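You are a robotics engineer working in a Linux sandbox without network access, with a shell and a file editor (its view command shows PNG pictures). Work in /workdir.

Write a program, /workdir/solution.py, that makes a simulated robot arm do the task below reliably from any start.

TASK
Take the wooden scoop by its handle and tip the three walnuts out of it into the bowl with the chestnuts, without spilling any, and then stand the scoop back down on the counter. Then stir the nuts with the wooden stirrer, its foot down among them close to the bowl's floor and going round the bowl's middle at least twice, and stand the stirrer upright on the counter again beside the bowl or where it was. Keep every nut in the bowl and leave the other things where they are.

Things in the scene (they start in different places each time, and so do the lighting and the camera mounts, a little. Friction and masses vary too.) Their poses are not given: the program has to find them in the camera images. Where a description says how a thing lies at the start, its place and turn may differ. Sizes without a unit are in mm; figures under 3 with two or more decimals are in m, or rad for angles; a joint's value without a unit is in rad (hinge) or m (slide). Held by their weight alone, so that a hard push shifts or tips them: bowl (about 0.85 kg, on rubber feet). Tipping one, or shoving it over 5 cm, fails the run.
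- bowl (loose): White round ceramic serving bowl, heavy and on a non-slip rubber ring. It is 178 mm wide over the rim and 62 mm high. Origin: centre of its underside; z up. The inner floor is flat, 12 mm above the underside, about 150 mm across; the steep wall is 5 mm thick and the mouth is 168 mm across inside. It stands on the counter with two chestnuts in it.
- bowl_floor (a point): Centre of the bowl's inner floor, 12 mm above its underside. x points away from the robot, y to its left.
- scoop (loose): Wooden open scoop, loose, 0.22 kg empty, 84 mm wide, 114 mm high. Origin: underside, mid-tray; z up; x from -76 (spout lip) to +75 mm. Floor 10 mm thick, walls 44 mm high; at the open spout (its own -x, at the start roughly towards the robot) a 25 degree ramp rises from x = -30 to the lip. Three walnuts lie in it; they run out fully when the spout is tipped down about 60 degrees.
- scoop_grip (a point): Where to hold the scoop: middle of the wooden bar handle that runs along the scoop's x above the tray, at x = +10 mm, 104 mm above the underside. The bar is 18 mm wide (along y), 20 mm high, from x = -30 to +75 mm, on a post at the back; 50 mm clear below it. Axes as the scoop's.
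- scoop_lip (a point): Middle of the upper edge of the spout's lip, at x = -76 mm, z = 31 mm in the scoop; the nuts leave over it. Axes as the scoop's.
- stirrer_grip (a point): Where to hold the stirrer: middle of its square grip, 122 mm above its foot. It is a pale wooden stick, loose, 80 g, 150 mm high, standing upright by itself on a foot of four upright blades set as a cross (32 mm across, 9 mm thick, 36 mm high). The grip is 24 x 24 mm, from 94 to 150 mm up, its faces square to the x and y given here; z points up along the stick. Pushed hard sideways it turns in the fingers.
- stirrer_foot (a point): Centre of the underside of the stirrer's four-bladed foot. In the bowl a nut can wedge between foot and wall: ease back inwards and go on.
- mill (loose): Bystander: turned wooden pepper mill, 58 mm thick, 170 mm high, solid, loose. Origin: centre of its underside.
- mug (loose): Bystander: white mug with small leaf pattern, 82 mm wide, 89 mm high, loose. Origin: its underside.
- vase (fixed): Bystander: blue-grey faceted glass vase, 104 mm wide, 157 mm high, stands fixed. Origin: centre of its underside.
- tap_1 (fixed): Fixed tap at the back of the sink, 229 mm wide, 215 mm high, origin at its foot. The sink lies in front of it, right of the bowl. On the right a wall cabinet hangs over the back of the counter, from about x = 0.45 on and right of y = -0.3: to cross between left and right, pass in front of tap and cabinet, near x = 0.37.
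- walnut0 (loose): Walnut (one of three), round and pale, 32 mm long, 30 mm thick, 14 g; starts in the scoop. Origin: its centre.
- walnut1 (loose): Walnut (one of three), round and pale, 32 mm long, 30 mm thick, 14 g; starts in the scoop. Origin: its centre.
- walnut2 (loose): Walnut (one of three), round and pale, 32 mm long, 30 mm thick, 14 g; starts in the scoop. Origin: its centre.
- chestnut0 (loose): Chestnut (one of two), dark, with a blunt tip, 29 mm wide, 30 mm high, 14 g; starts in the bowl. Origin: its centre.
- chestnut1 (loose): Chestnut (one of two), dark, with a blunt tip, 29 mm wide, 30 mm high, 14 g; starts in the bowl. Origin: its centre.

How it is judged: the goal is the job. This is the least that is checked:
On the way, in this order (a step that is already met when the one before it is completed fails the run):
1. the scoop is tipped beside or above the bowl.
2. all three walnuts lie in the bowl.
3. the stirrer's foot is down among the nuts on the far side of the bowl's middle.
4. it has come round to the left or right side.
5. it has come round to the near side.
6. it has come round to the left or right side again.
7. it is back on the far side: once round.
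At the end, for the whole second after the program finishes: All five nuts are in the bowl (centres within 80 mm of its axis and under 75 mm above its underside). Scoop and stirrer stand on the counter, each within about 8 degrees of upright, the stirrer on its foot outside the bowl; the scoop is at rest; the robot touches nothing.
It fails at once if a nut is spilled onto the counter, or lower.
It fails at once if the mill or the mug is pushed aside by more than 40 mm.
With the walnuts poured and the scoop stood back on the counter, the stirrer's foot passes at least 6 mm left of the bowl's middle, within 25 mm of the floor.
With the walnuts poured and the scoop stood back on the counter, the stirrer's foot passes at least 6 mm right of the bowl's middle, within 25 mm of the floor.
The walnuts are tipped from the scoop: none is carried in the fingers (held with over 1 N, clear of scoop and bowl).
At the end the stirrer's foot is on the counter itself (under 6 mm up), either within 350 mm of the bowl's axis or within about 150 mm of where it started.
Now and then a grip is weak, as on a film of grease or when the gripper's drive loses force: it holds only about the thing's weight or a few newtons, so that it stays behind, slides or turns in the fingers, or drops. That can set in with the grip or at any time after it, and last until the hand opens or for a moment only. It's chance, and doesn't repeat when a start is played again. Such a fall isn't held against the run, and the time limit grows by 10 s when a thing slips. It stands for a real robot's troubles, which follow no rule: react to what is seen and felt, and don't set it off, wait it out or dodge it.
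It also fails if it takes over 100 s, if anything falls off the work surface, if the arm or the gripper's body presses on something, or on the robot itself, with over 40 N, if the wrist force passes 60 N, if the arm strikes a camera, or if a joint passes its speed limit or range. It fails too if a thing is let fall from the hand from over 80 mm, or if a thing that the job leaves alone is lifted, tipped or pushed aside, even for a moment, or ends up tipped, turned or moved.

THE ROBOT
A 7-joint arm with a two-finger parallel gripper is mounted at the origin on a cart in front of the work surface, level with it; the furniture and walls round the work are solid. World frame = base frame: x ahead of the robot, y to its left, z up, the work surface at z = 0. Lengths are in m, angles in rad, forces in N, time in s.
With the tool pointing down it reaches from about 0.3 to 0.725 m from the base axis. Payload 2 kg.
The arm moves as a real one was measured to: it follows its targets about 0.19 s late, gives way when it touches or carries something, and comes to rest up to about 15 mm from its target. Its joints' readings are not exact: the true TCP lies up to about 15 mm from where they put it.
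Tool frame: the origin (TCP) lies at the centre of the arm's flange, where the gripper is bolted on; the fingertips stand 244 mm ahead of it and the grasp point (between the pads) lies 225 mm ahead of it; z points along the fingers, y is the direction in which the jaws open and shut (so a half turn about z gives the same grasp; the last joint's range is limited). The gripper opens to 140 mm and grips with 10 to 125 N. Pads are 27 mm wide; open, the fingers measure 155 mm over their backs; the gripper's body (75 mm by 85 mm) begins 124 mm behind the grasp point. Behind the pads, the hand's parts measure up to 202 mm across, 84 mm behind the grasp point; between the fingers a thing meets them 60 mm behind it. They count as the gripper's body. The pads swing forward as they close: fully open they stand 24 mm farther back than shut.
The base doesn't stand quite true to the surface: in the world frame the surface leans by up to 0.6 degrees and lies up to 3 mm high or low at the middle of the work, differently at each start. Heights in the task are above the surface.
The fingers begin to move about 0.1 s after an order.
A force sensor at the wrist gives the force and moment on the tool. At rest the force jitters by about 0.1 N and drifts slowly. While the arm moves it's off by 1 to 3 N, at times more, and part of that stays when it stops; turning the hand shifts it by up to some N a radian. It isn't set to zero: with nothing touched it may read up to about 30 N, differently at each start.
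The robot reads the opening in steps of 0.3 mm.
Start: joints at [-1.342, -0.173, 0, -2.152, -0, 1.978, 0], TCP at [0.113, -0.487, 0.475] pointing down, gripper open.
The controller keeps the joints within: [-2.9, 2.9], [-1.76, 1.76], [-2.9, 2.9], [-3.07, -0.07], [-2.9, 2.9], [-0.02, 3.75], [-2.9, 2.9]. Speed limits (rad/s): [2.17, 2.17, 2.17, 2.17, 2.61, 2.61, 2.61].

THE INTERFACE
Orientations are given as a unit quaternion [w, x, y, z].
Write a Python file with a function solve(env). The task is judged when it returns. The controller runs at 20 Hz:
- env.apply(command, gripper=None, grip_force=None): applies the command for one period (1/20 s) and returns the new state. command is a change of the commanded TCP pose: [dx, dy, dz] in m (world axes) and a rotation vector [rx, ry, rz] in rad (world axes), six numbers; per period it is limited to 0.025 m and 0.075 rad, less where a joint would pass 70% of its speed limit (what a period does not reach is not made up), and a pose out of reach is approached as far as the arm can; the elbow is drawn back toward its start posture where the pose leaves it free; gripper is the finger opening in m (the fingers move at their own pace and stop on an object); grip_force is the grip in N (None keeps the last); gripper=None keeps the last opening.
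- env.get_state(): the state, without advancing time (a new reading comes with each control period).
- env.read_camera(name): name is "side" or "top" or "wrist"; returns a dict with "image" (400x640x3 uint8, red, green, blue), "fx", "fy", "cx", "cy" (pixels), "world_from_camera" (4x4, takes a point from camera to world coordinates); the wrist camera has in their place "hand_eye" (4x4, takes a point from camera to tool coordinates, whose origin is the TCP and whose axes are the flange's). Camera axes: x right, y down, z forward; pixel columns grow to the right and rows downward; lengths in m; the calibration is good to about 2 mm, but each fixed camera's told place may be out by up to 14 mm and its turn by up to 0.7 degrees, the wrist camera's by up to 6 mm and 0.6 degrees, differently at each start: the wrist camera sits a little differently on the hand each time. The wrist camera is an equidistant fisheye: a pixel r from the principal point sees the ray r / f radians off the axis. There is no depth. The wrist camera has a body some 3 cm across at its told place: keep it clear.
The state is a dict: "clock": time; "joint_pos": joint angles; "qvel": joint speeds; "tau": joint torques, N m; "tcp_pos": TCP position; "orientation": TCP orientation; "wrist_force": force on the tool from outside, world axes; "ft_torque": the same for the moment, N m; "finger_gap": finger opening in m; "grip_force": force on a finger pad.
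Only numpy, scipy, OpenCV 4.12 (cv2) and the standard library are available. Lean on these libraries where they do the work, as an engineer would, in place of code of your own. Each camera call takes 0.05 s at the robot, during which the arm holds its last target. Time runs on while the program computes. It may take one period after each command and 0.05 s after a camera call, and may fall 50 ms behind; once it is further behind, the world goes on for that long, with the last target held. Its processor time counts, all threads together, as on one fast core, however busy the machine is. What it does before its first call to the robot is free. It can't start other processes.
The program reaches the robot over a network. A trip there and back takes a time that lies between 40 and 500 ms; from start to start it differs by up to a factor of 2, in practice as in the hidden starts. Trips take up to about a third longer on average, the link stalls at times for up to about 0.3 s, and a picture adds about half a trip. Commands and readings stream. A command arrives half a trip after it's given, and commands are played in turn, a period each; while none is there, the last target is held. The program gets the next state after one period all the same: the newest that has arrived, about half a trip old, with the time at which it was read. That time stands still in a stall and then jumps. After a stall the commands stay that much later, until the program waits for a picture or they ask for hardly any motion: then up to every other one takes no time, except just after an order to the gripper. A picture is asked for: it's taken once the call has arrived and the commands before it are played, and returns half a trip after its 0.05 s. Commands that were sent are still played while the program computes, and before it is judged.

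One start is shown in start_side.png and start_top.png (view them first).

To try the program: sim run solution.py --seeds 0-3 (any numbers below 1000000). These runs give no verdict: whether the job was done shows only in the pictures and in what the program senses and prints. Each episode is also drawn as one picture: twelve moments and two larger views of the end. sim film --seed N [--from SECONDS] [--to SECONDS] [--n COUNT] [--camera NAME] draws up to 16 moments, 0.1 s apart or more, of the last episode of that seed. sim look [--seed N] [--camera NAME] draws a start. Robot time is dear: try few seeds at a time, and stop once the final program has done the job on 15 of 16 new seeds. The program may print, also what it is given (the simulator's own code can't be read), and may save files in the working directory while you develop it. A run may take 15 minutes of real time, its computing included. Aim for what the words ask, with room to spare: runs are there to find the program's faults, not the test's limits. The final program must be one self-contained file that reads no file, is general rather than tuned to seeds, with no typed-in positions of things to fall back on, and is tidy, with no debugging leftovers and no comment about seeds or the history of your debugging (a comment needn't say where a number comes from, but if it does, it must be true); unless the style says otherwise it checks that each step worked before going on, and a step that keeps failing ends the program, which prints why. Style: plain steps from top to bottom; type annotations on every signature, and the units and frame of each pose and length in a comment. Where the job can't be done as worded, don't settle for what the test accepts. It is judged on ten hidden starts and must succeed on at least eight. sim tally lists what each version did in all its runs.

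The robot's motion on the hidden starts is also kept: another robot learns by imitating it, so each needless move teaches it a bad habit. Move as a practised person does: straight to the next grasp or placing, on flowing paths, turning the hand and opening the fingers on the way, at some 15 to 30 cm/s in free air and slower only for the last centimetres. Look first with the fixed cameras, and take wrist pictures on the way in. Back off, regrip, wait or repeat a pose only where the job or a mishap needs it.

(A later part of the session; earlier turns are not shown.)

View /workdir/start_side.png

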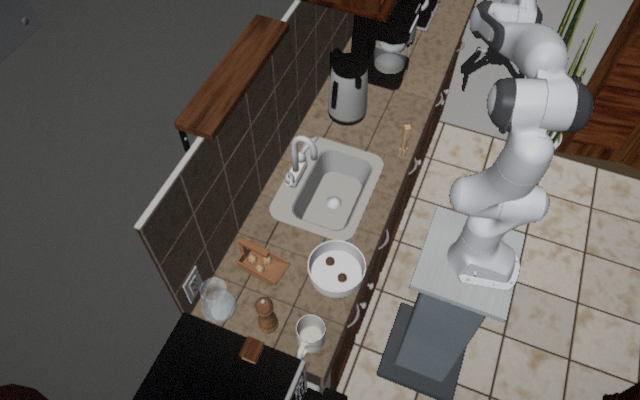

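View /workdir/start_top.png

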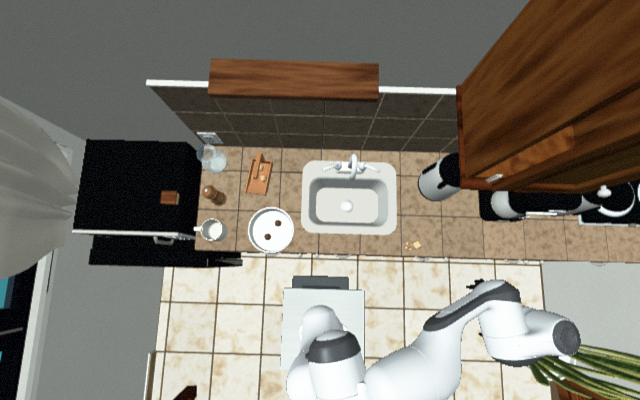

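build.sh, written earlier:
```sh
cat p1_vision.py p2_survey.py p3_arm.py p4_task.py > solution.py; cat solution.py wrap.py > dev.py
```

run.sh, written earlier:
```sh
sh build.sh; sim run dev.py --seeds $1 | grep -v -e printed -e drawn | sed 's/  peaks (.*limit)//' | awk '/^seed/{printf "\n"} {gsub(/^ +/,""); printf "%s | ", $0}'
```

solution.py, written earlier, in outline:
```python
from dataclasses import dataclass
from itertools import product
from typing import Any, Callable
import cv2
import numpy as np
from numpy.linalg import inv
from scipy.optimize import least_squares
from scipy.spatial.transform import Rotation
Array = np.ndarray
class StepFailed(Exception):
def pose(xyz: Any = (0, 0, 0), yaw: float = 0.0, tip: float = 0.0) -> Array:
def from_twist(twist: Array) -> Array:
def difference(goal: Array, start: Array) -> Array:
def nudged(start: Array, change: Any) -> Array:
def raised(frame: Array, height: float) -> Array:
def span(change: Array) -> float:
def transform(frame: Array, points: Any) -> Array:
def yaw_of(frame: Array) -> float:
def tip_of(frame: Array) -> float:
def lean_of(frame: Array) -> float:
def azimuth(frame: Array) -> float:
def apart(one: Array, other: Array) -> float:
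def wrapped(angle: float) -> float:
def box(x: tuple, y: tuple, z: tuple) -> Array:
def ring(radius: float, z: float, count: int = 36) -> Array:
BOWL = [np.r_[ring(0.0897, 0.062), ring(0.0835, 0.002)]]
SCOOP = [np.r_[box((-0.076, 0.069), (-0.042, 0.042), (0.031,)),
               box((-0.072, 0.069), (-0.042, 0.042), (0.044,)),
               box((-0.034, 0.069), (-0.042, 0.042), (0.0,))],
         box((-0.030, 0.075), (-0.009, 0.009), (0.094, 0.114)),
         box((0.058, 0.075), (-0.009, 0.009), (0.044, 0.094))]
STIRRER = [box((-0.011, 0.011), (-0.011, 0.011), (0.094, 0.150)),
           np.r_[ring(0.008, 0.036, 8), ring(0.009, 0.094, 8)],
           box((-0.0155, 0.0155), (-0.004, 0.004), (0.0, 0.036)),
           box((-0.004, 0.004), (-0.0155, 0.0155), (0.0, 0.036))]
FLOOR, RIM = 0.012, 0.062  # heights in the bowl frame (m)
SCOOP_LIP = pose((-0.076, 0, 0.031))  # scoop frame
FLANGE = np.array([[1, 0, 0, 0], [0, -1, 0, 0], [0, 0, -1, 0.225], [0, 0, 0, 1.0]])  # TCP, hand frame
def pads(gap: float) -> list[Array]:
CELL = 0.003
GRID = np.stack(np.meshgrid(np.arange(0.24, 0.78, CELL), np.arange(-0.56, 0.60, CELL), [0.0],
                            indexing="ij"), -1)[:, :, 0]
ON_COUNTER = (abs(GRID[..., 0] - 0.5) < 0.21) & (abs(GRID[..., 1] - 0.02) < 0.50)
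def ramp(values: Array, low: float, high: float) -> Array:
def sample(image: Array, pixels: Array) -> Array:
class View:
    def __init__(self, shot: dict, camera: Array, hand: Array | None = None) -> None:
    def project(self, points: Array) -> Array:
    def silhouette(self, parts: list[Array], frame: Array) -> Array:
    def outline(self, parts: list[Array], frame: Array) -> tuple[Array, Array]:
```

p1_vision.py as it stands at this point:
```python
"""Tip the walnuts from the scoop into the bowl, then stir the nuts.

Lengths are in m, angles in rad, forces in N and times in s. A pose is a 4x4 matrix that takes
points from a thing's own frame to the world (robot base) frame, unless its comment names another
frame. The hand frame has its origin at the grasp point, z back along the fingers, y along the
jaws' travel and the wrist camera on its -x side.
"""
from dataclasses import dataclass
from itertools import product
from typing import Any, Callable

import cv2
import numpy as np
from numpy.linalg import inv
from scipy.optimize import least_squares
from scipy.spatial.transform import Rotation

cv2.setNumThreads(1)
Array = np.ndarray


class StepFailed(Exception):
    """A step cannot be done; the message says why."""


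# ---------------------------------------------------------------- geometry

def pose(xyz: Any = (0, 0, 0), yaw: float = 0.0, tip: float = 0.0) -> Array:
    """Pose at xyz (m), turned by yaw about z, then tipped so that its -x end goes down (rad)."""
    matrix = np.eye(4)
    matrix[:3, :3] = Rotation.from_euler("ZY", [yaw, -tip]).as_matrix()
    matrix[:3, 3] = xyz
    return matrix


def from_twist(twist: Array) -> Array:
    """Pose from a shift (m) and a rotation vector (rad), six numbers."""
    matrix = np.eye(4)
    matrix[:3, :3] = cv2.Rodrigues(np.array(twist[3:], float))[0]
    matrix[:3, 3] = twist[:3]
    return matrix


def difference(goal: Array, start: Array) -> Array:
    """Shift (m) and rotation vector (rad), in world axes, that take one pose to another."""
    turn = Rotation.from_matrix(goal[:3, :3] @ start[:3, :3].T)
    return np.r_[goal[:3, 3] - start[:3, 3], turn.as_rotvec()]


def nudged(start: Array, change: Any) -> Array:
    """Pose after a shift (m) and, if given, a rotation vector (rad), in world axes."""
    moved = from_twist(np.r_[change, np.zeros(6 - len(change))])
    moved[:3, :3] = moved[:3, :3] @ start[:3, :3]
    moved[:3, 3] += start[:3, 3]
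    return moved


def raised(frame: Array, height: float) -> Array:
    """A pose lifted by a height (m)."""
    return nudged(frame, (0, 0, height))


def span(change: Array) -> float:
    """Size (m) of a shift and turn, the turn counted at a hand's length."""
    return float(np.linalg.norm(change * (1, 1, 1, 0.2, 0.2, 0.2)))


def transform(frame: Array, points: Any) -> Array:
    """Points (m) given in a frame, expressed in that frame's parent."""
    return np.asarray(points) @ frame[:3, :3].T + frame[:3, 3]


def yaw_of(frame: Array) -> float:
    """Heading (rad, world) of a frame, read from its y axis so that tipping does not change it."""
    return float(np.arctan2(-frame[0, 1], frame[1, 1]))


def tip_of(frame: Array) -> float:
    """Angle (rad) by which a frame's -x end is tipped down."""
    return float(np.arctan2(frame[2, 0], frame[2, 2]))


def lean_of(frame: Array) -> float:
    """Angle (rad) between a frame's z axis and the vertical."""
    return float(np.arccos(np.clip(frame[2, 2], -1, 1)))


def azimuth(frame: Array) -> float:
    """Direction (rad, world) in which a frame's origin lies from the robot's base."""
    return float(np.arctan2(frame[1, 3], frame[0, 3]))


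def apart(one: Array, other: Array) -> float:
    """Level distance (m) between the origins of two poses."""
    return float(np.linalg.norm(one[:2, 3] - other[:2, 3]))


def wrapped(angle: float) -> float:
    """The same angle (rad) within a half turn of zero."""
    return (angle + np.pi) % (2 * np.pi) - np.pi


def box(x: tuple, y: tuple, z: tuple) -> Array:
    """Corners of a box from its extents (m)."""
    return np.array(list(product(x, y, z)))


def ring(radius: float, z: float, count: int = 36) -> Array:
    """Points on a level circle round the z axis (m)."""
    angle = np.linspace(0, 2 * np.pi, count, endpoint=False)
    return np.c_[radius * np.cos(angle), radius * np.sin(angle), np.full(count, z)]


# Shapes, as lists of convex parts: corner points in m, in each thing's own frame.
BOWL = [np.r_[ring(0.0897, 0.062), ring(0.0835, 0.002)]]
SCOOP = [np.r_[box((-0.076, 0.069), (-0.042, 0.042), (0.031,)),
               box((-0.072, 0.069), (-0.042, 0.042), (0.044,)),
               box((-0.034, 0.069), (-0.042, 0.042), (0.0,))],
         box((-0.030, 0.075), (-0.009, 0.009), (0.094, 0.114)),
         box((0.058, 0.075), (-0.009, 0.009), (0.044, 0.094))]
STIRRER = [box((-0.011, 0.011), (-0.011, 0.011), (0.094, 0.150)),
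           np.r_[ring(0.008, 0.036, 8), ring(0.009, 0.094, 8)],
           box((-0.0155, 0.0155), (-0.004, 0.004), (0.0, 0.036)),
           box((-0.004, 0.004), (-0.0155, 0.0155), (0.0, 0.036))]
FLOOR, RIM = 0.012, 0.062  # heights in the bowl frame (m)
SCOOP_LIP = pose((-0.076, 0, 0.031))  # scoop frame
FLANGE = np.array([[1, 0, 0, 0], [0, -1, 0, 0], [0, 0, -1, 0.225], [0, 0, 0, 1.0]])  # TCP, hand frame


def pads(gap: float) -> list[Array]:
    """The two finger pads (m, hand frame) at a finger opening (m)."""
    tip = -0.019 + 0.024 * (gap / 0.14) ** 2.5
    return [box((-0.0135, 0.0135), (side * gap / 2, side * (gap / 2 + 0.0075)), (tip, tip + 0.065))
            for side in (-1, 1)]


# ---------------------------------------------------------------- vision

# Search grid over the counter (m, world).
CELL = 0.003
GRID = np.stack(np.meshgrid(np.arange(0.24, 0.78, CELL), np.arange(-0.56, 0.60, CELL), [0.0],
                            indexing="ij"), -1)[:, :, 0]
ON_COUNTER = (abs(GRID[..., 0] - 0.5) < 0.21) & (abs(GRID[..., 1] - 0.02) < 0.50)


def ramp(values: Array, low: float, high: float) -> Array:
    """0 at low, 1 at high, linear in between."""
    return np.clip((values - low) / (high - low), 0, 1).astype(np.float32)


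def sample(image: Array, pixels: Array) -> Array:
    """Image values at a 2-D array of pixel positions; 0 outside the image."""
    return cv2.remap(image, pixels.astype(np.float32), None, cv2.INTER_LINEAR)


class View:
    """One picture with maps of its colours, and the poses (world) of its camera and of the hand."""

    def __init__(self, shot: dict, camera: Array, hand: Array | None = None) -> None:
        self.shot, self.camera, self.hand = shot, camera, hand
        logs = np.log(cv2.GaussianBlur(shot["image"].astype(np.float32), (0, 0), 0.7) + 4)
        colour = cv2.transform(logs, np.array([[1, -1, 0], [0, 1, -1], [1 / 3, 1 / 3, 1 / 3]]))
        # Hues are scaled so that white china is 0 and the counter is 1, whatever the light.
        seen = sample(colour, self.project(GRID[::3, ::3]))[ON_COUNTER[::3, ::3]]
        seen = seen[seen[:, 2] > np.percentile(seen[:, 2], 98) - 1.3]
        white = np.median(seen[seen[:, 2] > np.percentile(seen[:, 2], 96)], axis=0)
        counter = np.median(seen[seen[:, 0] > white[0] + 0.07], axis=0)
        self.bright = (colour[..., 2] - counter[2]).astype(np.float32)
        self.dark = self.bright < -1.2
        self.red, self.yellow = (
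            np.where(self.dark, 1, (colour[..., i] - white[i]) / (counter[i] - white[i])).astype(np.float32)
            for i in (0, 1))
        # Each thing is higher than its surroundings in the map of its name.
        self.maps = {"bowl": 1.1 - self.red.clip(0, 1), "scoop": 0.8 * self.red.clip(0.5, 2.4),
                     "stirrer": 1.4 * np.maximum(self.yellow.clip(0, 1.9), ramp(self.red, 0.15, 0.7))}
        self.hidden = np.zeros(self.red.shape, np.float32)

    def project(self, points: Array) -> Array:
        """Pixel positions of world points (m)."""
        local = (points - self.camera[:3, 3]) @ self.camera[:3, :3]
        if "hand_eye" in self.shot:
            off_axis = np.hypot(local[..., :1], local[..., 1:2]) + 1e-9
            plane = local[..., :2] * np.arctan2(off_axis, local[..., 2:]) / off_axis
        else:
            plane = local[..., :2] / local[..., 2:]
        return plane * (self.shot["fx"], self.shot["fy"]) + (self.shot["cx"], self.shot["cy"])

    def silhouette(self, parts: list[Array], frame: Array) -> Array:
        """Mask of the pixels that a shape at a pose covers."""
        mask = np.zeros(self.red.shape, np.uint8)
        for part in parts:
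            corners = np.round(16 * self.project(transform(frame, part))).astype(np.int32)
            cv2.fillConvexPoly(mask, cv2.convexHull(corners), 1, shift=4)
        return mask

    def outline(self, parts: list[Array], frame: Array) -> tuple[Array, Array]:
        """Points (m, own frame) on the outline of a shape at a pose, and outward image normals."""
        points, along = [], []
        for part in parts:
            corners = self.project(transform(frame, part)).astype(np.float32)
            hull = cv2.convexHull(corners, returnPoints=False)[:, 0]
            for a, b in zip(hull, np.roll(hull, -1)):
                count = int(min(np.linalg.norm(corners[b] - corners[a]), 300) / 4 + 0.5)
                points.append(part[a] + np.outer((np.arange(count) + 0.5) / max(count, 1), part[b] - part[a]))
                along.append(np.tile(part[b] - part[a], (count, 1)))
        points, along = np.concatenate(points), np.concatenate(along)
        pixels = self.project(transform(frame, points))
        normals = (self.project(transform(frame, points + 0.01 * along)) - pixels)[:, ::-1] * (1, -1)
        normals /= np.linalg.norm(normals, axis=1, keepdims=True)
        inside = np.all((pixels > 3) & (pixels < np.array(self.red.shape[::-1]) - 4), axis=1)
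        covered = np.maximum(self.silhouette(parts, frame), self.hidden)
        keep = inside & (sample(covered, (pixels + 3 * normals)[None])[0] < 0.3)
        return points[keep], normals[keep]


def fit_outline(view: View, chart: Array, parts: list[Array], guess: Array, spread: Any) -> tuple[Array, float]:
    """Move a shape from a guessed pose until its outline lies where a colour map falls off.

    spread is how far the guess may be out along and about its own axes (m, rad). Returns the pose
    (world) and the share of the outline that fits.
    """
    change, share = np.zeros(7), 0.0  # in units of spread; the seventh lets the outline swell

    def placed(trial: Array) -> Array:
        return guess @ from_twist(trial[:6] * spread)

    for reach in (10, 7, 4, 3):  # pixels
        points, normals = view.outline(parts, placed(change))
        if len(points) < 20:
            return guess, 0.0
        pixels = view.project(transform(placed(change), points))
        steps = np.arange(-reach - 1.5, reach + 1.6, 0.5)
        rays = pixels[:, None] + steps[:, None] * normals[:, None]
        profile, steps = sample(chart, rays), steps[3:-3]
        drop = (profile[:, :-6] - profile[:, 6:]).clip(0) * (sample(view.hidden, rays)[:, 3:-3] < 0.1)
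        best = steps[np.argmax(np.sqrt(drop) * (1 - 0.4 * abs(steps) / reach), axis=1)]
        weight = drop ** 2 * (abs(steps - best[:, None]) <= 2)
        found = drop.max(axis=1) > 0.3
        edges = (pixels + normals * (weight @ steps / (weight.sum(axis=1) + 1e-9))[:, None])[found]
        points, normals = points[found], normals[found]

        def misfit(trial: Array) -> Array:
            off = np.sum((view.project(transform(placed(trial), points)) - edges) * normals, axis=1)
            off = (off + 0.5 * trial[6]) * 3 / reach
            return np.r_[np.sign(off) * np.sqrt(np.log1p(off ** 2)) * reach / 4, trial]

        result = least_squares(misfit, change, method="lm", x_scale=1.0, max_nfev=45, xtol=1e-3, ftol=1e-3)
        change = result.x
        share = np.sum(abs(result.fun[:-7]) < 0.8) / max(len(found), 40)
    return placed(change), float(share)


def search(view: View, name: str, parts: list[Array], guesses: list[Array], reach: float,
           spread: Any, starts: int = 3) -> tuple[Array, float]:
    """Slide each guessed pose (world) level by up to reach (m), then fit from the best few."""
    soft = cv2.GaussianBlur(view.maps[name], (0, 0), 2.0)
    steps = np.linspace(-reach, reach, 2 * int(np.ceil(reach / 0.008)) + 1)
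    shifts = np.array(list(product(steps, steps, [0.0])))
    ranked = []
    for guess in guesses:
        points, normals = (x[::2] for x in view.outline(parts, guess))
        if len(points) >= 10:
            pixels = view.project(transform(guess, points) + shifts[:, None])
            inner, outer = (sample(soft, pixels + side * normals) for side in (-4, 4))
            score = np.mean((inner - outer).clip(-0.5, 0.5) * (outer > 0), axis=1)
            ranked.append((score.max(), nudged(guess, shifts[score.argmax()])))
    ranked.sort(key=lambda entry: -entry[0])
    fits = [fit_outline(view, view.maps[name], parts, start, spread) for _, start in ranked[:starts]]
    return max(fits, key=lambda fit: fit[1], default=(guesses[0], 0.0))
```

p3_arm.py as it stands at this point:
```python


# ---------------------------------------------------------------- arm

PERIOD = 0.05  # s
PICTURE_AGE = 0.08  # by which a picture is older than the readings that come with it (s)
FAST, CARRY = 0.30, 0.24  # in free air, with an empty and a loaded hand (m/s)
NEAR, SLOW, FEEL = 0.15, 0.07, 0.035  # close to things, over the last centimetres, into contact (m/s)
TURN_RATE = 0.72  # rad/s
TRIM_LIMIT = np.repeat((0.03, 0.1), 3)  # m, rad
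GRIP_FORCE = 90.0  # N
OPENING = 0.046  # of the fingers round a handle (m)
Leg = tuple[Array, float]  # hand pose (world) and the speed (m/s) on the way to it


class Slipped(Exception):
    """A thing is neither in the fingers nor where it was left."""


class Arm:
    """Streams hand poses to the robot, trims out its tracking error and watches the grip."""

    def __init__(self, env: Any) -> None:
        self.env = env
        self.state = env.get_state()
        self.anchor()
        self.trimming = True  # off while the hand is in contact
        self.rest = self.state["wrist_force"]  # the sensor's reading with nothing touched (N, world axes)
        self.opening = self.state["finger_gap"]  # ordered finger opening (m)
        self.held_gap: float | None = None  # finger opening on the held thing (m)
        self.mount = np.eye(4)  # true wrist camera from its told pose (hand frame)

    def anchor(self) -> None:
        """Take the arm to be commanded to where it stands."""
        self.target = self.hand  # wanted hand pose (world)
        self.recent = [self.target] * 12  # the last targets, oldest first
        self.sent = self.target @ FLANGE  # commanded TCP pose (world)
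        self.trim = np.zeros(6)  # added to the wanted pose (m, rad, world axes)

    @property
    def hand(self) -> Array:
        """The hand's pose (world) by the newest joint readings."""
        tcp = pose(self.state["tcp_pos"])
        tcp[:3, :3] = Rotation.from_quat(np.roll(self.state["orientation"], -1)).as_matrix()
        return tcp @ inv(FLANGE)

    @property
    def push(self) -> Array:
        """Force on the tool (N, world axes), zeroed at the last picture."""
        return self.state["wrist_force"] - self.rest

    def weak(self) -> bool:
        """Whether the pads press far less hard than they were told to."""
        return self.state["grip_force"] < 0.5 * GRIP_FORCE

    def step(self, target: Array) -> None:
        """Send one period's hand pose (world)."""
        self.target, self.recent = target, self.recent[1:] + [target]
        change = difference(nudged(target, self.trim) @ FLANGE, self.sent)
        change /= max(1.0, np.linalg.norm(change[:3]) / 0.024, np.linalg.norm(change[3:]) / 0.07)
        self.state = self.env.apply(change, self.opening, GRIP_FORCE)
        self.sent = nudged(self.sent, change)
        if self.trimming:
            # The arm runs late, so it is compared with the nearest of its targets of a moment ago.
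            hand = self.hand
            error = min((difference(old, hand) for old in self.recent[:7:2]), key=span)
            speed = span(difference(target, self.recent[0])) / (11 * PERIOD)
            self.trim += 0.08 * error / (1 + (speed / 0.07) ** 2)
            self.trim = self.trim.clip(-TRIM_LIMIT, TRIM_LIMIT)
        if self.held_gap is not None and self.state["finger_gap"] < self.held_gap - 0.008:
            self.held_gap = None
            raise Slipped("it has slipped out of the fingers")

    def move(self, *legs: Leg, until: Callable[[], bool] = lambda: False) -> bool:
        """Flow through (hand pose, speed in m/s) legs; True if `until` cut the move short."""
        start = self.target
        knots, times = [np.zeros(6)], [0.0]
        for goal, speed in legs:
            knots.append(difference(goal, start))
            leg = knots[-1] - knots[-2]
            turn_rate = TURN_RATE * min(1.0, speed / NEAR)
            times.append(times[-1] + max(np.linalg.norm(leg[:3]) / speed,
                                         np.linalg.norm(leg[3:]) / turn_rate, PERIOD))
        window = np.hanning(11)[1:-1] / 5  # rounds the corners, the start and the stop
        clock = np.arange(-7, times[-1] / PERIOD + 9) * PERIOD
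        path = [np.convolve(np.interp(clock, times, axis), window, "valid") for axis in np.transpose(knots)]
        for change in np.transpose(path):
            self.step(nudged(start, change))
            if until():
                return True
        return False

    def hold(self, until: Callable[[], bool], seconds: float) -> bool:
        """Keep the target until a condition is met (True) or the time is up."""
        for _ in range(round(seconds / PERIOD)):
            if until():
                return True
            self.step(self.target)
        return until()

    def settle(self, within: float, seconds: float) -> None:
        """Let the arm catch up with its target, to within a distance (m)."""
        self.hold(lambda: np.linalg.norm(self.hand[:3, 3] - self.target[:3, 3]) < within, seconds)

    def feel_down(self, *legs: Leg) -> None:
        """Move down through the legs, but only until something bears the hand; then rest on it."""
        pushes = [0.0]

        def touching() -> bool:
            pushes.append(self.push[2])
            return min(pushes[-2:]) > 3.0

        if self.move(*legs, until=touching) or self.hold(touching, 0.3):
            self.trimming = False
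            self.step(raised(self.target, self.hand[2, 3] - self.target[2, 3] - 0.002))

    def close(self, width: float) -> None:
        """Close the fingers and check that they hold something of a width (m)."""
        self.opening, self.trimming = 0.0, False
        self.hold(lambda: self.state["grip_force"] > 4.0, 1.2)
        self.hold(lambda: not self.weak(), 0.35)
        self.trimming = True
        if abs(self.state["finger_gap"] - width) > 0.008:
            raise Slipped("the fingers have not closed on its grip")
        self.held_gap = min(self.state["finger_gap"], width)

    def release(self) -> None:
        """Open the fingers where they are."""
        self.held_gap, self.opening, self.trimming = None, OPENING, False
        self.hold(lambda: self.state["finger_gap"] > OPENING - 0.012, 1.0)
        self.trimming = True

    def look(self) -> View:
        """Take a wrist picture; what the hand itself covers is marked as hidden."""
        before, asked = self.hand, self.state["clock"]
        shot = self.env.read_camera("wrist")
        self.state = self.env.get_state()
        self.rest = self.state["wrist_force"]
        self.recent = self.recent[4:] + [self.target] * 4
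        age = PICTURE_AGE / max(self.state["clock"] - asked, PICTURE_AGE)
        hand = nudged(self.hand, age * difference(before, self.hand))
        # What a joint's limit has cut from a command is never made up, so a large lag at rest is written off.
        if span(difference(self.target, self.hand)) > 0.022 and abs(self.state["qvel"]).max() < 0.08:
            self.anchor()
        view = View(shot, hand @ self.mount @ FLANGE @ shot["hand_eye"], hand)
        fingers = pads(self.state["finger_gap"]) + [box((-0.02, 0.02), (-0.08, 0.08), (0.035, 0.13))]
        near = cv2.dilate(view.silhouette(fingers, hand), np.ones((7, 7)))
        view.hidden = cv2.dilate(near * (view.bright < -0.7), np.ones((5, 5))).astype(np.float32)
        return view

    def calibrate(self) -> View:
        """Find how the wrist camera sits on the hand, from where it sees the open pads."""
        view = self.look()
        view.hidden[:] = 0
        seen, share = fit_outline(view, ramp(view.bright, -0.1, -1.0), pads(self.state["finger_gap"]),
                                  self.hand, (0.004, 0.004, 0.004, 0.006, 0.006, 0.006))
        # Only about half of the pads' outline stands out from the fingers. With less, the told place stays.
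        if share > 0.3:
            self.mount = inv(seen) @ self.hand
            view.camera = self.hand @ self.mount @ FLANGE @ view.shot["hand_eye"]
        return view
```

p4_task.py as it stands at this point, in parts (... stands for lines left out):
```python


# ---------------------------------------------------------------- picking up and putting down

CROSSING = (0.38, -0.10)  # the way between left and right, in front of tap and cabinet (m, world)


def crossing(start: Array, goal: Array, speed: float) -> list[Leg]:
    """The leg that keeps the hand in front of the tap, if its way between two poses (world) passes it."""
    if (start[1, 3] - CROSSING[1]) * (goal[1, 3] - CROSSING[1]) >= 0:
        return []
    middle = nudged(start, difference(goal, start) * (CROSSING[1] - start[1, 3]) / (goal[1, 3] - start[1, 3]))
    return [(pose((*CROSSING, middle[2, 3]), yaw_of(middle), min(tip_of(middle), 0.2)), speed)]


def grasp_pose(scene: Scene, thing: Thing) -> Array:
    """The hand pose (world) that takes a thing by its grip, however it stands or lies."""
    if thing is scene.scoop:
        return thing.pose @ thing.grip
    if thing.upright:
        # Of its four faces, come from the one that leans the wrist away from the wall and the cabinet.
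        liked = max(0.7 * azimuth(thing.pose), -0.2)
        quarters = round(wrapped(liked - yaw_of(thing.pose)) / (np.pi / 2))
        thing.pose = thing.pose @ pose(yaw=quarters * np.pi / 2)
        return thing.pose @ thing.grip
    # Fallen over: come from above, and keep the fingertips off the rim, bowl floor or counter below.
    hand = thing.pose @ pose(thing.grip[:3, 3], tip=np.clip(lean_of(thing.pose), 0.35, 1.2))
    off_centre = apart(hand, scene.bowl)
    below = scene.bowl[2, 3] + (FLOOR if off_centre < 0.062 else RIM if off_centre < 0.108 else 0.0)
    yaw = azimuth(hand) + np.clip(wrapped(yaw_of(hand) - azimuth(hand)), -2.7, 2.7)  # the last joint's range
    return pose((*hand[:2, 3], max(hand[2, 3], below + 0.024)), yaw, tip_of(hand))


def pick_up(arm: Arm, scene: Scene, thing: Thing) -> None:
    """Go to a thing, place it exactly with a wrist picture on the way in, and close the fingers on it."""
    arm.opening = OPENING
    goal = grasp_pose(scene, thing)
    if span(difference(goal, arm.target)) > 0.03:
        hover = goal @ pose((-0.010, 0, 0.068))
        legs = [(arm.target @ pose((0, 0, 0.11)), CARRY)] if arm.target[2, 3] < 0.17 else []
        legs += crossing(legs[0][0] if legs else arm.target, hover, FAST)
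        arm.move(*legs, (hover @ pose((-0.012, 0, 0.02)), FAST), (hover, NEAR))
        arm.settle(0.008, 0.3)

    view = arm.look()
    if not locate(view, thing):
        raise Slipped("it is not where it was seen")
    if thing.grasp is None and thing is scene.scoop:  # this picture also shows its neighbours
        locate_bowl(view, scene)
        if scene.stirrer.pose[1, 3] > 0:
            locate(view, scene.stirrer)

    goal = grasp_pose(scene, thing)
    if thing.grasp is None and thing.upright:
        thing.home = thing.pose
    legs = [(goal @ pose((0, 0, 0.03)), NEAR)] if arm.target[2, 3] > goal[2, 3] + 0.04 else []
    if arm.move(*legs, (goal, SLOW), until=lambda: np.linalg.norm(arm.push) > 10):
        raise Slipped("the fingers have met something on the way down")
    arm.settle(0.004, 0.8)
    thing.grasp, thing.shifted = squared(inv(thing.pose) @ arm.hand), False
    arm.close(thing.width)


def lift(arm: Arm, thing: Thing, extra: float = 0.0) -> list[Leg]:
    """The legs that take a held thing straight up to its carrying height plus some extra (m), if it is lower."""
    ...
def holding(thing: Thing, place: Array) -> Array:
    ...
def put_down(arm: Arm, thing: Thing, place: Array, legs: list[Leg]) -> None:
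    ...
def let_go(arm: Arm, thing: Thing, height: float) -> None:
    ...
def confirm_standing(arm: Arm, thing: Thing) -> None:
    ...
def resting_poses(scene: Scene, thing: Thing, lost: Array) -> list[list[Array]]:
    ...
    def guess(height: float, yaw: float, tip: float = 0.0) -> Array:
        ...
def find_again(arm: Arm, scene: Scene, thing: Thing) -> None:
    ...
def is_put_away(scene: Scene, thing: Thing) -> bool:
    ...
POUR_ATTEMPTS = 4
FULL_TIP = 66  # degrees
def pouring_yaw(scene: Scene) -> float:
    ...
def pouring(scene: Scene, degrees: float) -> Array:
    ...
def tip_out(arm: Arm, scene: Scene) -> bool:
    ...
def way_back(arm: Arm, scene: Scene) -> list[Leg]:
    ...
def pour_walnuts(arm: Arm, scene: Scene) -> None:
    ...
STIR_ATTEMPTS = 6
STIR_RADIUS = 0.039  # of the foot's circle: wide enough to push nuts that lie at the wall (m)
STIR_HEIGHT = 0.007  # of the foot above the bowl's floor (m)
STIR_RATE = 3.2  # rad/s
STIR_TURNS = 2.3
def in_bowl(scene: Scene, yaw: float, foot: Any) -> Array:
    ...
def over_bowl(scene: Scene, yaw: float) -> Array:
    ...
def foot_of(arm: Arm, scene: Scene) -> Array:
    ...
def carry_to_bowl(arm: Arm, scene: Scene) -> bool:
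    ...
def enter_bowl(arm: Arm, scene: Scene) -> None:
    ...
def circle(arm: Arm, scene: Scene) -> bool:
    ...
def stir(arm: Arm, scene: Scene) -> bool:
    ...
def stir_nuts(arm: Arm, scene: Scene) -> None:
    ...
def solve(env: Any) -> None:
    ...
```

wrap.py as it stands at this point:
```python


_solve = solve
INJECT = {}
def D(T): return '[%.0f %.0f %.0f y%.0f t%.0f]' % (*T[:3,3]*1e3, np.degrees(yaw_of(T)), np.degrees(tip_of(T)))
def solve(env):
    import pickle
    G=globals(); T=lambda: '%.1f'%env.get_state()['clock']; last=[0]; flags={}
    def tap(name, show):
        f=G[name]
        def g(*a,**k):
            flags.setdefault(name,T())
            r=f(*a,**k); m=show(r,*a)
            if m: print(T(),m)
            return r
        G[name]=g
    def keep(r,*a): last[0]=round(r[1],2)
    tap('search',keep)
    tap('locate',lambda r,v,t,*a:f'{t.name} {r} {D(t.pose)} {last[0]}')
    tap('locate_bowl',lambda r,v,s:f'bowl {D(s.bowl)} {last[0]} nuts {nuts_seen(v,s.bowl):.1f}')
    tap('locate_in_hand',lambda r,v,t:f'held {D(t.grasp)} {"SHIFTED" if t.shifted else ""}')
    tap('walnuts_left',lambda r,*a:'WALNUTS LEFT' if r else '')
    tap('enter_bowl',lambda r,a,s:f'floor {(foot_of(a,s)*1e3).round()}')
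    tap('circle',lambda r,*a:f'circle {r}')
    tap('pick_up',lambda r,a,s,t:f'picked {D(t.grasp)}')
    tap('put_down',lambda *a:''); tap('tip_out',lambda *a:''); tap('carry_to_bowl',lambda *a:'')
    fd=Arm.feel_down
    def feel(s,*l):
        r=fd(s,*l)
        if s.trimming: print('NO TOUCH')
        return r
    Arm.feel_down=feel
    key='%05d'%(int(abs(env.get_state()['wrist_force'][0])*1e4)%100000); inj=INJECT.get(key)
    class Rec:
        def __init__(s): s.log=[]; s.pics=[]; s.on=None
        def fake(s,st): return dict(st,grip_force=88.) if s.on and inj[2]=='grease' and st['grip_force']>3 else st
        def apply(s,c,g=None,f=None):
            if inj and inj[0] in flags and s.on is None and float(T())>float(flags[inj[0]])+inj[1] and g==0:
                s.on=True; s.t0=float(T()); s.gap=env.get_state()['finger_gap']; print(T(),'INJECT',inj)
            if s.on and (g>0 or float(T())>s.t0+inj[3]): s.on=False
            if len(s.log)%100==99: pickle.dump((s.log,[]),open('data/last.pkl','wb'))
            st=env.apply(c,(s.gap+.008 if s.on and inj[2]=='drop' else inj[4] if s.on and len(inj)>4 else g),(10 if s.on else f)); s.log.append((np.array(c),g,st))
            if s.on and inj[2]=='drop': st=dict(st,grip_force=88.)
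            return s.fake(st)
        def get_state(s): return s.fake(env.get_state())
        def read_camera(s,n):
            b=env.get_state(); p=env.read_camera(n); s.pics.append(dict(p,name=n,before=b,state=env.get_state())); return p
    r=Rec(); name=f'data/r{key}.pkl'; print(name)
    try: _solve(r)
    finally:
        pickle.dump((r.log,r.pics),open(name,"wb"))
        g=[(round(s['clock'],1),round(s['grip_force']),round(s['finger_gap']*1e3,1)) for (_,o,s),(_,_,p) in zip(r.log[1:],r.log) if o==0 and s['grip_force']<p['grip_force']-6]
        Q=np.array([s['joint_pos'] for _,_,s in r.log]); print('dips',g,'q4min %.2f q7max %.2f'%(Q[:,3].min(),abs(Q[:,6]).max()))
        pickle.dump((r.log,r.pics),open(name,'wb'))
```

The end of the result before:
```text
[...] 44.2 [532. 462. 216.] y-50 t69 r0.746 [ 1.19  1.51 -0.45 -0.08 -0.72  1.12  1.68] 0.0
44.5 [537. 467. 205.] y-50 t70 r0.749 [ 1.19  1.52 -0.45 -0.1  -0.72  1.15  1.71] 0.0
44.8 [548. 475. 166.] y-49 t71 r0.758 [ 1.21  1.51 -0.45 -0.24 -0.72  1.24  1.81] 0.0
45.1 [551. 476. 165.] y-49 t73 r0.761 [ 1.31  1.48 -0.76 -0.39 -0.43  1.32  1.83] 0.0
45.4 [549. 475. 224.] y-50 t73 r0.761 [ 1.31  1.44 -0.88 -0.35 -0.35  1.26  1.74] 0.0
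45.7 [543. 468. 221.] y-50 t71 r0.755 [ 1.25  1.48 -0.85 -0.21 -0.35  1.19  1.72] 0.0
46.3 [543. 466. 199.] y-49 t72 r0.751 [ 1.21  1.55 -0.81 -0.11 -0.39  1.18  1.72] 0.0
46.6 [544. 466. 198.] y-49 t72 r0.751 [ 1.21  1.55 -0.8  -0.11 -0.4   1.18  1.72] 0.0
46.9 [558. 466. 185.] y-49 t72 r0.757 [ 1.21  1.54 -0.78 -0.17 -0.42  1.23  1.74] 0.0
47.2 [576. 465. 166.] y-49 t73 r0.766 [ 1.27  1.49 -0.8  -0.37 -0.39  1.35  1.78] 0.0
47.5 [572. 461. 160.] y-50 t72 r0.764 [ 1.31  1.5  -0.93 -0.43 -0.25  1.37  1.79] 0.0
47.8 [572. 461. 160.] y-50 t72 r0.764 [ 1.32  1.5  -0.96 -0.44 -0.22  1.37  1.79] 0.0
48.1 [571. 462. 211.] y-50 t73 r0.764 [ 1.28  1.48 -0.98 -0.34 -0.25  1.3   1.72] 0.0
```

```bash
cd /workdir && export OMP_NUM_THREADS=1 && python3 - <<'E'
def sub(f,a,b):
    s=open(f).read(); assert s.count(a)==1,(f,a,s.count(a)); open(f,'w').write(s.replace(a,b))
sub('p1_vision.py','from dataclasses import dataclass\n','from collections import deque\nfrom dataclasses import dataclass\n')
sub('p3_arm.py','''        self.sent = self.target @ FLANGE  # commanded''','''        self.trail = deque([self.target[:3, 3]], maxlen=40)  # the targets of the last 2 s (m, world)
        self.sent = self.target @ FLANGE  # commanded''')
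sub('p3_arm.py','''        if self.trimming:
            # The arm runs late, so it is compared with the nearest of its targets of a moment ago.
            hand = self.hand
''','''        self.trail.append(target[:3, 3])
        hand = self.hand
        if np.linalg.norm(np.array(self.trail) - hand[:3, 3], axis=1).min() > 0.07:
            raise StepFailed("the arm does not follow its path")
        if self.trimming:
            # The arm runs late, so it is compared with the nearest of its targets of a moment ago.
''')
sub('p4_task.py','''CROSSING = (0.38, -0.10)  # the way between left and right, in front of tap and cabinet (m, world)
''','''CROSSING = (0.38, -0.10)  # the way between left and right, in front of tap and cabinet (m, world)
REACH = 0.75  # of the TCP from the base's axis, with the hand low over the counter (m)
HOVER = pose((-0.010, 0, 0.068))  # where the last picture before a grasp is taken (grasping hand's frame)
''') if 'CROSSING = (0.38' in open('p4_task.py').read() else sub('p3_arm.py','''CROSSING = (0.38, -0.10)  # the way between left and right, in front of tap and cabinet (m, world)
''','''CROSSING = (0.38, -0.10)  # the way between left and right, in front of tap and cabinet (m, world)
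REACH = 0.75  # of the TCP from the base's axis, with the hand low over the counter (m)
HOVER = pose((-0.010, 0, 0.068))  # where the last picture before a grasp is taken (grasping hand's frame)
''')
F='p4_task.py' if 'def grasp_pose' in open('p4_task.py').read() else 'p3_arm.py'
sub(F,'''        # Of its four faces, come from the one that leans the wrist away from the wall and the cabinet.
        liked = max(0.7 * azimuth(thing.pose), -0.2)
        quarters = round(wrapped(liked - yaw_of(thing.pose)) / (np.pi / 2))
        thing.pose = thing.pose @ pose(yaw=quarters * np.pi / 2)
''','''        # Of its four faces, come from the one that leans the wrist away from the wall and the cabinet.
        # A face that the hand is already over is kept unless another is clearly better.
        off = wrapped(max(0.7 * azimuth(thing.pose), -0.2) - yaw_of(thing.pose))
        if abs(off) > np.pi / 4 + leeway:
            thing.pose = thing.pose @ pose(yaw=round(off / (np.pi / 2)) * np.pi / 2)
''')
sub(F,'''def grasp_pose(scene: Scene, thing: Thing) -> Array:
    """The hand pose (world) that takes a thing by its grip, however it stands or lies."""
''','''def grasp_pose(scene: Scene, thing: Thing, leeway: float = 0.0) -> Array:
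    """The hand pose (world) that takes a thing by its grip, however it stands or lies."""
''')
sub(F,'''        # A face that the hand is already over is kept unless another is clearly better.
''','''        # The face chosen before is kept while it is within the leeway (rad) of being the best.
''')
sub(F,'''    goal = grasp_pose(scene, thing)
    if span(difference(goal, arm.target)) > 0.03:
        hover = goal @ pose((-0.010, 0, 0.068))
''','''    goal = grasp_pose(scene, thing, 0.3 if apart(arm.target, thing.pose) < 0.03 else 0.0)
    if apart(goal @ FLANGE, pose()) > REACH:
        raise StepFailed(f"the {thing.name} lies out of reach")
    if span(difference(goal, arm.target)) > 0.03:
        hover = goal @ HOVER
''')
sub(F,'''    goal = grasp_pose(scene, thing)
    if thing.grasp is None and thing.upright:
        thing.home = thing.pose
    legs = [(goal @ pose((0, 0, 0.03)), NEAR)] if arm.target[2, 3] > goal[2, 3] + 0.04 else []
    if arm.move(*legs, (goal, SLOW), until=lambda: np.linalg.norm(arm.push) > 10):
        raise Slipped("the fingers have met something on the way down")
    arm.settle(0.004, 0.8)
''','''    goal = grasp_pose(scene, thing, 0.3)
    if thing.grasp is None and thing.upright:
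        thing.home = thing.pose
    if abs(wrapped(yaw_of(goal) - yaw_of(arm.target))) > 0.4:  # the fingers swing wide in a large turn
        arm.move((arm.target @ pose((0, 0, max(0.0, goal[2, 3] + 0.064 - arm.target[2, 3]))), NEAR),
                 (goal @ HOVER, NEAR))
        arm.settle(0.005, 0.8)
    # Line up while the fingertips are still above the thing's top.
    legs = [(goal @ pose((0, 0, height)), NEAR) for height in (0.052, 0.03) if arm.target[2, 3] > goal[2, 3] + 0.04]
    if arm.move(*legs, (goal, SLOW), until=lambda: np.linalg.norm(arm.push) > 10):
        raise Slipped("the fingers have met something on the way down")
    arm.settle(0.004, 0.8)
    if np.linalg.norm(difference(goal, arm.hand)[:3]) > 0.018:
        raise Slipped("the hand has not got to its grip")
''')
E
sh build.sh; python3 - <<'E'
import pickle,numpy as np,glob,os
from scipy.spatial.transform import Rotation as R
import solution as S
def H(s):
    t=S.pose(s['tcp_pos']);t[:3,:3]=R.from_quat(np.roll(s['orientation'],-1)).as_matrix();return t@np.linalg.inv(S.FLANGE)
for f in sorted(glob.glob('data/r?????.pkl'),key=os.path.getmtime)[-24:]:
    log,pics=pickle.load(open(f,'rb')); out=[]
    for i in range(1,len(log)):
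        if log[i][1]==0 and log[i-1][1]!=0:
            s=log[i][2]; p=[p for p in pics if p['state']['clock']<s['clock']][-1]
            a,b=H(p['state']),H(s); d=np.linalg.inv(b)@a
            if d[2,3]>0.04: out.append('(%.0f %.0f %.0f y%.0f r%.2f)'%(*d[:3,3]*1e3,np.degrees(S.wrapped(S.yaw_of(a)-S.yaw_of(b))),np.hypot(*s['tcp_pos'][:2])))
    print(f,*out)
E
```

```text
data/r72830.pkl (-26 -6 53 y-0 r0.65) (-8 -11 80 y8 r0.68)
data/r39105.pkl (-32 -1 55 y-0 r0.61) (-4 -1 72 y3 r0.51)
data/r02933.pkl (-25 -15 55 y1 r0.62) (-3 -1 76 y0 r0.61)
data/r72681.pkl (-13 2 54 y1 r0.64) (4 -3 62 y-1 r0.59)
data/r47058.pkl (-29 10 57 y-2 r0.59) (-10 -1 75 y2 r0.45)
data/r09202.pkl (-36 -16 59 y-3 r0.65) (-11 -7 76 y8 r0.43)
data/r57502.pkl (-26 4 53 y1 r0.61) (-11 -6 79 y17 r0.41)
data/r35392.pkl (-11 12 50 y-1 r0.65) (-4 5 71 y1 r0.44)
data/r90243.pkl (-31 15 57 y-0 r0.63) (20 -25 62 y82 r0.51)
data/r31771.pkl (-29 2 56 y-2 r0.60) (-14 -11 78 y-17 r0.41)
data/r90082.pkl (-14 16 62 y0 r0.69) (-13 1 71 y-0 r0.61)
data/r82854.pkl (-34 8 61 y-2 r0.63) (-20 3 75 y1 r0.46)
data/r77872.pkl (-20 4 58 y-1 r0.61) (-24 -12 71 y5 r0.52)
data/r80200.pkl (-35 -1 66 y-2 r0.59) (-16 -1 69 y-0 r0.60) (-17 7 70 y-6 r0.46)
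data/r60037.pkl (-15 24 60 y3 r0.65) (-11 -4 75 y9 r0.66)
data/r36767.pkl (-10 7 58 y-0 r0.64) (-5 7 71 y-14 r0.57)
data/r87325.pkl (-8 19 56 y2 r0.64) (-16 3 67 y-4 r0.67)
data/r75529.pkl (-26 -3 61 y3 r0.61) (-8 -0 67 y0 r0.62)
data/r60131.pkl (-33 -2 68 y-2 r0.65) (-18 9 74 y-4 r0.39)
data/r95279.pkl (-38 1 67 y-2 r0.60) (-4 2 64 y-3 r0.57) (-13 2 74 y-5 r0.53)
data/r59300.pkl (-17 16 60 y-2 r0.62) (-21 -3 73 y3 r0.40) (-2 3 68 y6 r0.50) (-9 -7 71 y16 r0.43)
data/r55566.pkl (-30 0 64 y1 r0.59)
data/r68873.pkl (-37 -13 70 y1 r0.63) (14 -33 65 y78 r0.62) (8 -8 69 y-1 r0.77)
```

```bash
cd /workdir && export OMP_NUM_THREADS=1 && python3 - <<'E'
import pickle,numpy as np,glob,os
from scipy.spatial.transform import Rotation as R
import solution as S
def H(s):
    t=S.pose(s['tcp_pos']);t[:3,:3]=R.from_quat(np.roll(s['orientation'],-1)).as_matrix();return t@np.linalg.inv(S.FLANGE)
for f in sorted(glob.glob('data/r?????.pkl'),key=os.path.getmtime):
    log,pics=pickle.load(open(f,'rb')); out=[]
    for i in range(1,len(log)):
        if log[i][1]==0 and log[i-1][1]!=0:
            s=log[i][2]; b=H(s)
            if b[2,3]>0.108 and S.tip_of(b)>0.28: out.append('(%.0f %.0f y%.0f tcp %.0f %.0f)'%(*b[:2,3]*1e3,np.degrees(S.yaw_of(b)),*np.array(s['tcp_pos'][:2])*1e3))
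    print(f,*out[:1])
E
ls *.py; ls looks | wc -l; cat t5.py | head -30
```

View /workdir/start_side.png

```text
data/r72830.pkl (545 475 y-14 tcp 471 495)
data/r39105.pkl (418 -353 y15 tcp 345 -374)
data/r02933.pkl (535 393 y-9 tcp 460 406)
data/r72681.pkl (484 459 y56 tcp 440 395)
data/r47058.pkl (377 -354 y-14 tcp 302 -336)
data/r09202.pkl (342 -371 y-39 tcp 283 -324)
data/r57502.pkl (345 -329 y-14 tcp 272 -312)
data/r35392.pkl (339 -356 y-2 tcp 264 -355)
data/r90243.pkl (420 -403 y-55 tcp 378 -339)
data/r31771.pkl (359 -327 y-38 tcp 299 -281)
data/r90082.pkl (505 437 y5 tcp 428 430)
data/r82854.pkl (383 -350 y-6 tcp 308 -344)
data/r77872.pkl (425 -416 y-53 tcp 380 -354)
data/r80200.pkl (347 -379 y-2 tcp 271 -377)
data/r60037.pkl (548 462 y-2 tcp 472 465)
data/r36767.pkl (459 440 y14 tcp 383 422)
data/r87325.pkl (649 325 y-12 tcp 573 342)
data/r75529.pkl (576 390 y22 tcp 507 364)
data/r60131.pkl (335 -294 y-2 tcp 258 -293)
data/r95279.pkl (472 383 y40 tcp 414 333)
data/r59300.pkl (325 -343 y-24 tcp 256 -313)
data/r55566.pkl
data/r68873.pkl (485 451 y-7 tcp 411 460)
coarse.py
dev.py
ends.py
explore.py
grab.py
kin.py
p1_vision.py
p2_survey.py
p3_arm.py
p4_task.py
rect.py
rep.py
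show.py
solution.py
t1.py
t2.py
t3.py
t4.py
t5.py
t6.py
t7.py
tri.py
wrap.py
124
from rep import *
log,pics,V=load('r72681'); v=V[8]; g=pose((0,0,.122),tip=.35); c=pose(g[:3,3]); parts=[p-c[:3,3] for p in STIRRER]; ims=[]
for tip in (-.45,-.35,-.2,-.1):
    T,q=fit_outline(v,v.maps['stirrer'],parts,v.hand@pose(tip=tip),(0.004, 0.002, 0.006, 0.015, 0.2, 0.015)); print(D(c@inv(T)@v.hand),q)
    im=cv2.resize(cv2.cvtColor((v.maps['stirrer']*90).astype('u1'),8),None,fx=4,fy=4,interpolation=cv2.INTER_CUBIC)
    for u in v.project(transform(T,v.outline(parts,T)[0])): cv2.circle(im,tuple(np.round((u+.5)*4-.5).astype(int)),2,(0,255,0),-1)
    ims.append(im[500:1250,1080:1480])
cv2.imwrite('v.png',np.hstack(ims))
```

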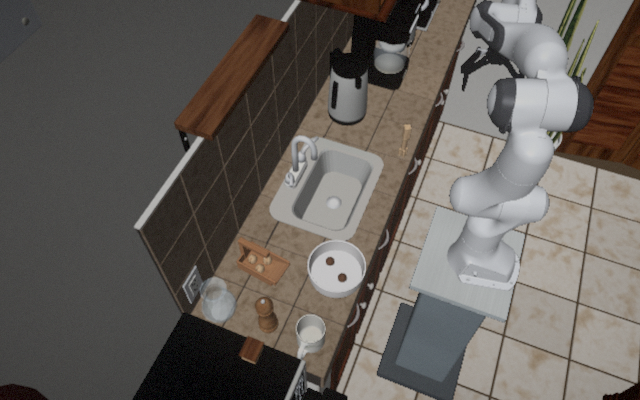

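```bash
cd /workdir && export OMP_NUM_THREADS=1 && python3 - <<'E'
def sub(f,a,b):
    s=open(f).read(); assert s.count(a)==1,(f,a,s.count(a)); open(f,'w').write(s.replace(a,b))
F='p4_task.py' if 'def grasp_pose' in open('p4_task.py').read() else 'p3_arm.py'
s=open(F).read()
a=s.index('def pick_up'); b=s.index('def lift')
s=s[:a]+'''def go_above(arm: Arm, goal: Array) -> None:
    """Bring the open hand to just above a grasp (hand pose, world)."""
    hover = goal @ pose((-0.010, 0, 0.068))
    legs = [(arm.target @ pose((0, 0, 0.11)), CARRY)] if arm.target[2, 3] < 0.17 else []
    legs += crossing(legs[0][0] if legs else arm.target, hover, FAST)
    arm.move(*legs, (hover @ pose((-0.012, 0, 0.02)), FAST), (hover, NEAR))
    arm.settle(0.008, 0.3)


def pick_up(arm: Arm, scene: Scene, thing: Thing) -> None:
    """Go to a thing, place it exactly with a wrist picture on the way in, and close the fingers on it."""
    arm.opening = OPENING
    goal = grasp_pose(scene, thing, 0.0 if thing.grasp is None else 0.3)
    if apart(goal @ FLANGE, pose()) > REACH:
        raise StepFailed(f"the {thing.name} lies out of reach")
    if span(difference(goal, arm.target)) > 0.03:
        go_above(arm, goal)

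    view = arm.look()
    if not locate(view, thing):
        raise Slipped("it is not where it was seen")
    if thing.grasp is None and thing is scene.scoop:  # this picture also shows its neighbours
        locate_bowl(view, scene)
        if scene.stirrer.pose[1, 3] > 0:
            locate(view, scene.stirrer)

    goal = grasp_pose(scene, thing, 0.3)
    if thing.grasp is None and thing.upright:
        thing.home = thing.pose
    if abs(wrapped(yaw_of(goal) - yaw_of(arm.target))) > 0.45:  # the fingers swing wide in a large turn
        go_above(arm, goal)
        arm.settle(0.005, 0.6)
    # Line up while the fingertips are still above the thing's top.
    room = arm.target[2, 3] - goal[2, 3]
    legs = [(goal @ pose((0, 0, height)), NEAR) for height in (0.052, 0.03) if room > height + 0.005]
    if arm.move(*legs, (goal, SLOW), until=lambda: np.linalg.norm(arm.push) > 10):
        raise Slipped("the fingers have met something on the way down")
    arm.settle(0.004, 0.8)
    if np.linalg.norm(difference(goal, arm.hand)[:3]) > 0.018:
        raise Slipped("the hand has not got to its grip")
    thing.grasp, thing.shifted = squared(inv(thing.pose) @ arm.hand), False
    arm.close(thing.width)


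'''+s[b:]
open(F,'w').write(s)
G='p4_task.py' if 'HOVER =' in open('p4_task.py').read() else 'p3_arm.py'
sub(G,'''HOVER = pose((-0.010, 0, 0.068))  # where the last picture before a grasp is taken (grasping hand's frame)
''','')
sub(F,'leeway: float = 0.0) -> Array','leeway: float) -> Array')
sub(F,"if abs(off) > np.pi / 4 + leeway:","if abs(off) > np.pi / 4 + leeway or yaw_of(thing.pose) < -1.0:")
sub(F,"        # The face chosen before is kept while it is within the leeway (rad) of being the best.\n","        # The face chosen before is kept within a leeway (rad), unless that heads the hand too far right.\n")
sub('wrap.py',"    fd=Arm.feel_down\n","""    st0=Arm.step; dev=[0]
    def stp(s,t):
        try: st0(s,t)
        finally: dev[0]=max(dev[0],np.linalg.norm(np.array(s.trail)-s.hand[:3,3],axis=1).min())
    Arm.step=stp
    cl=Arm.close
    def cls(s,w):
        print('err %.0f'%(1e3*np.linalg.norm(s.hand[:3,3]-s.target[:3,3]))); return cl(s,w)
    Arm.close=cls
    fd=Arm.feel_down
""")
sub('wrap.py',"print('dips',g,","print('dev %.0f'%(dev[0]*1e3),'dips',g,")
E
sh run.sh 100
```

```text

seed 100: ran (40.07 s, 0.47 s of it while the program computed) | : {'wrist_N': 8.45, 'joint_speed': 0.44} | data/r68873.pkl | 4.6 scoop True [618 262 1 y23 t0] 0.97 | 4.6 bowl [403 250 -1 y-0 t0] 1.0 nuts 1.9 | 4.6 stirrer True [488 453 0 y-20 t-0] 0.86 | err 4 | 6.4 picked [6 0 101 y0 t12] | 9.0 held [9 0 105 y0 t11]  | 11.9 held [13 0 102 y0 t9]  | 16.0 held [11 0 104 y0 t11]  | 18.1 scoop True [623 266 -2 y23 t0] 0.92 | 20.8 stirrer True [487 453 -0 y81 t0] 0.94 | err 4 | 22.7 picked [-4 0 123 y0 t20] | 25.1 held [-2 0 126 y0 t20]  | 25.1 bowl [403 249 2 y-0 t0] 0.95 nuts 6.7 | 26.9 floor [ -6. -27.  11.] | 32.1 circle True | 33.3 held [-2 0 126 y0 t20]  | 35.4 held [-2 0 124 y0 t21]  | 38.7 stirrer True [489 457 -0 y94 t0] 0.84 | Done: walnuts poured, nuts stirred, scoop and stirrer standing. | dev 17 dips [] q4min -2.86 q7max 2.66 | 1 run |
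```

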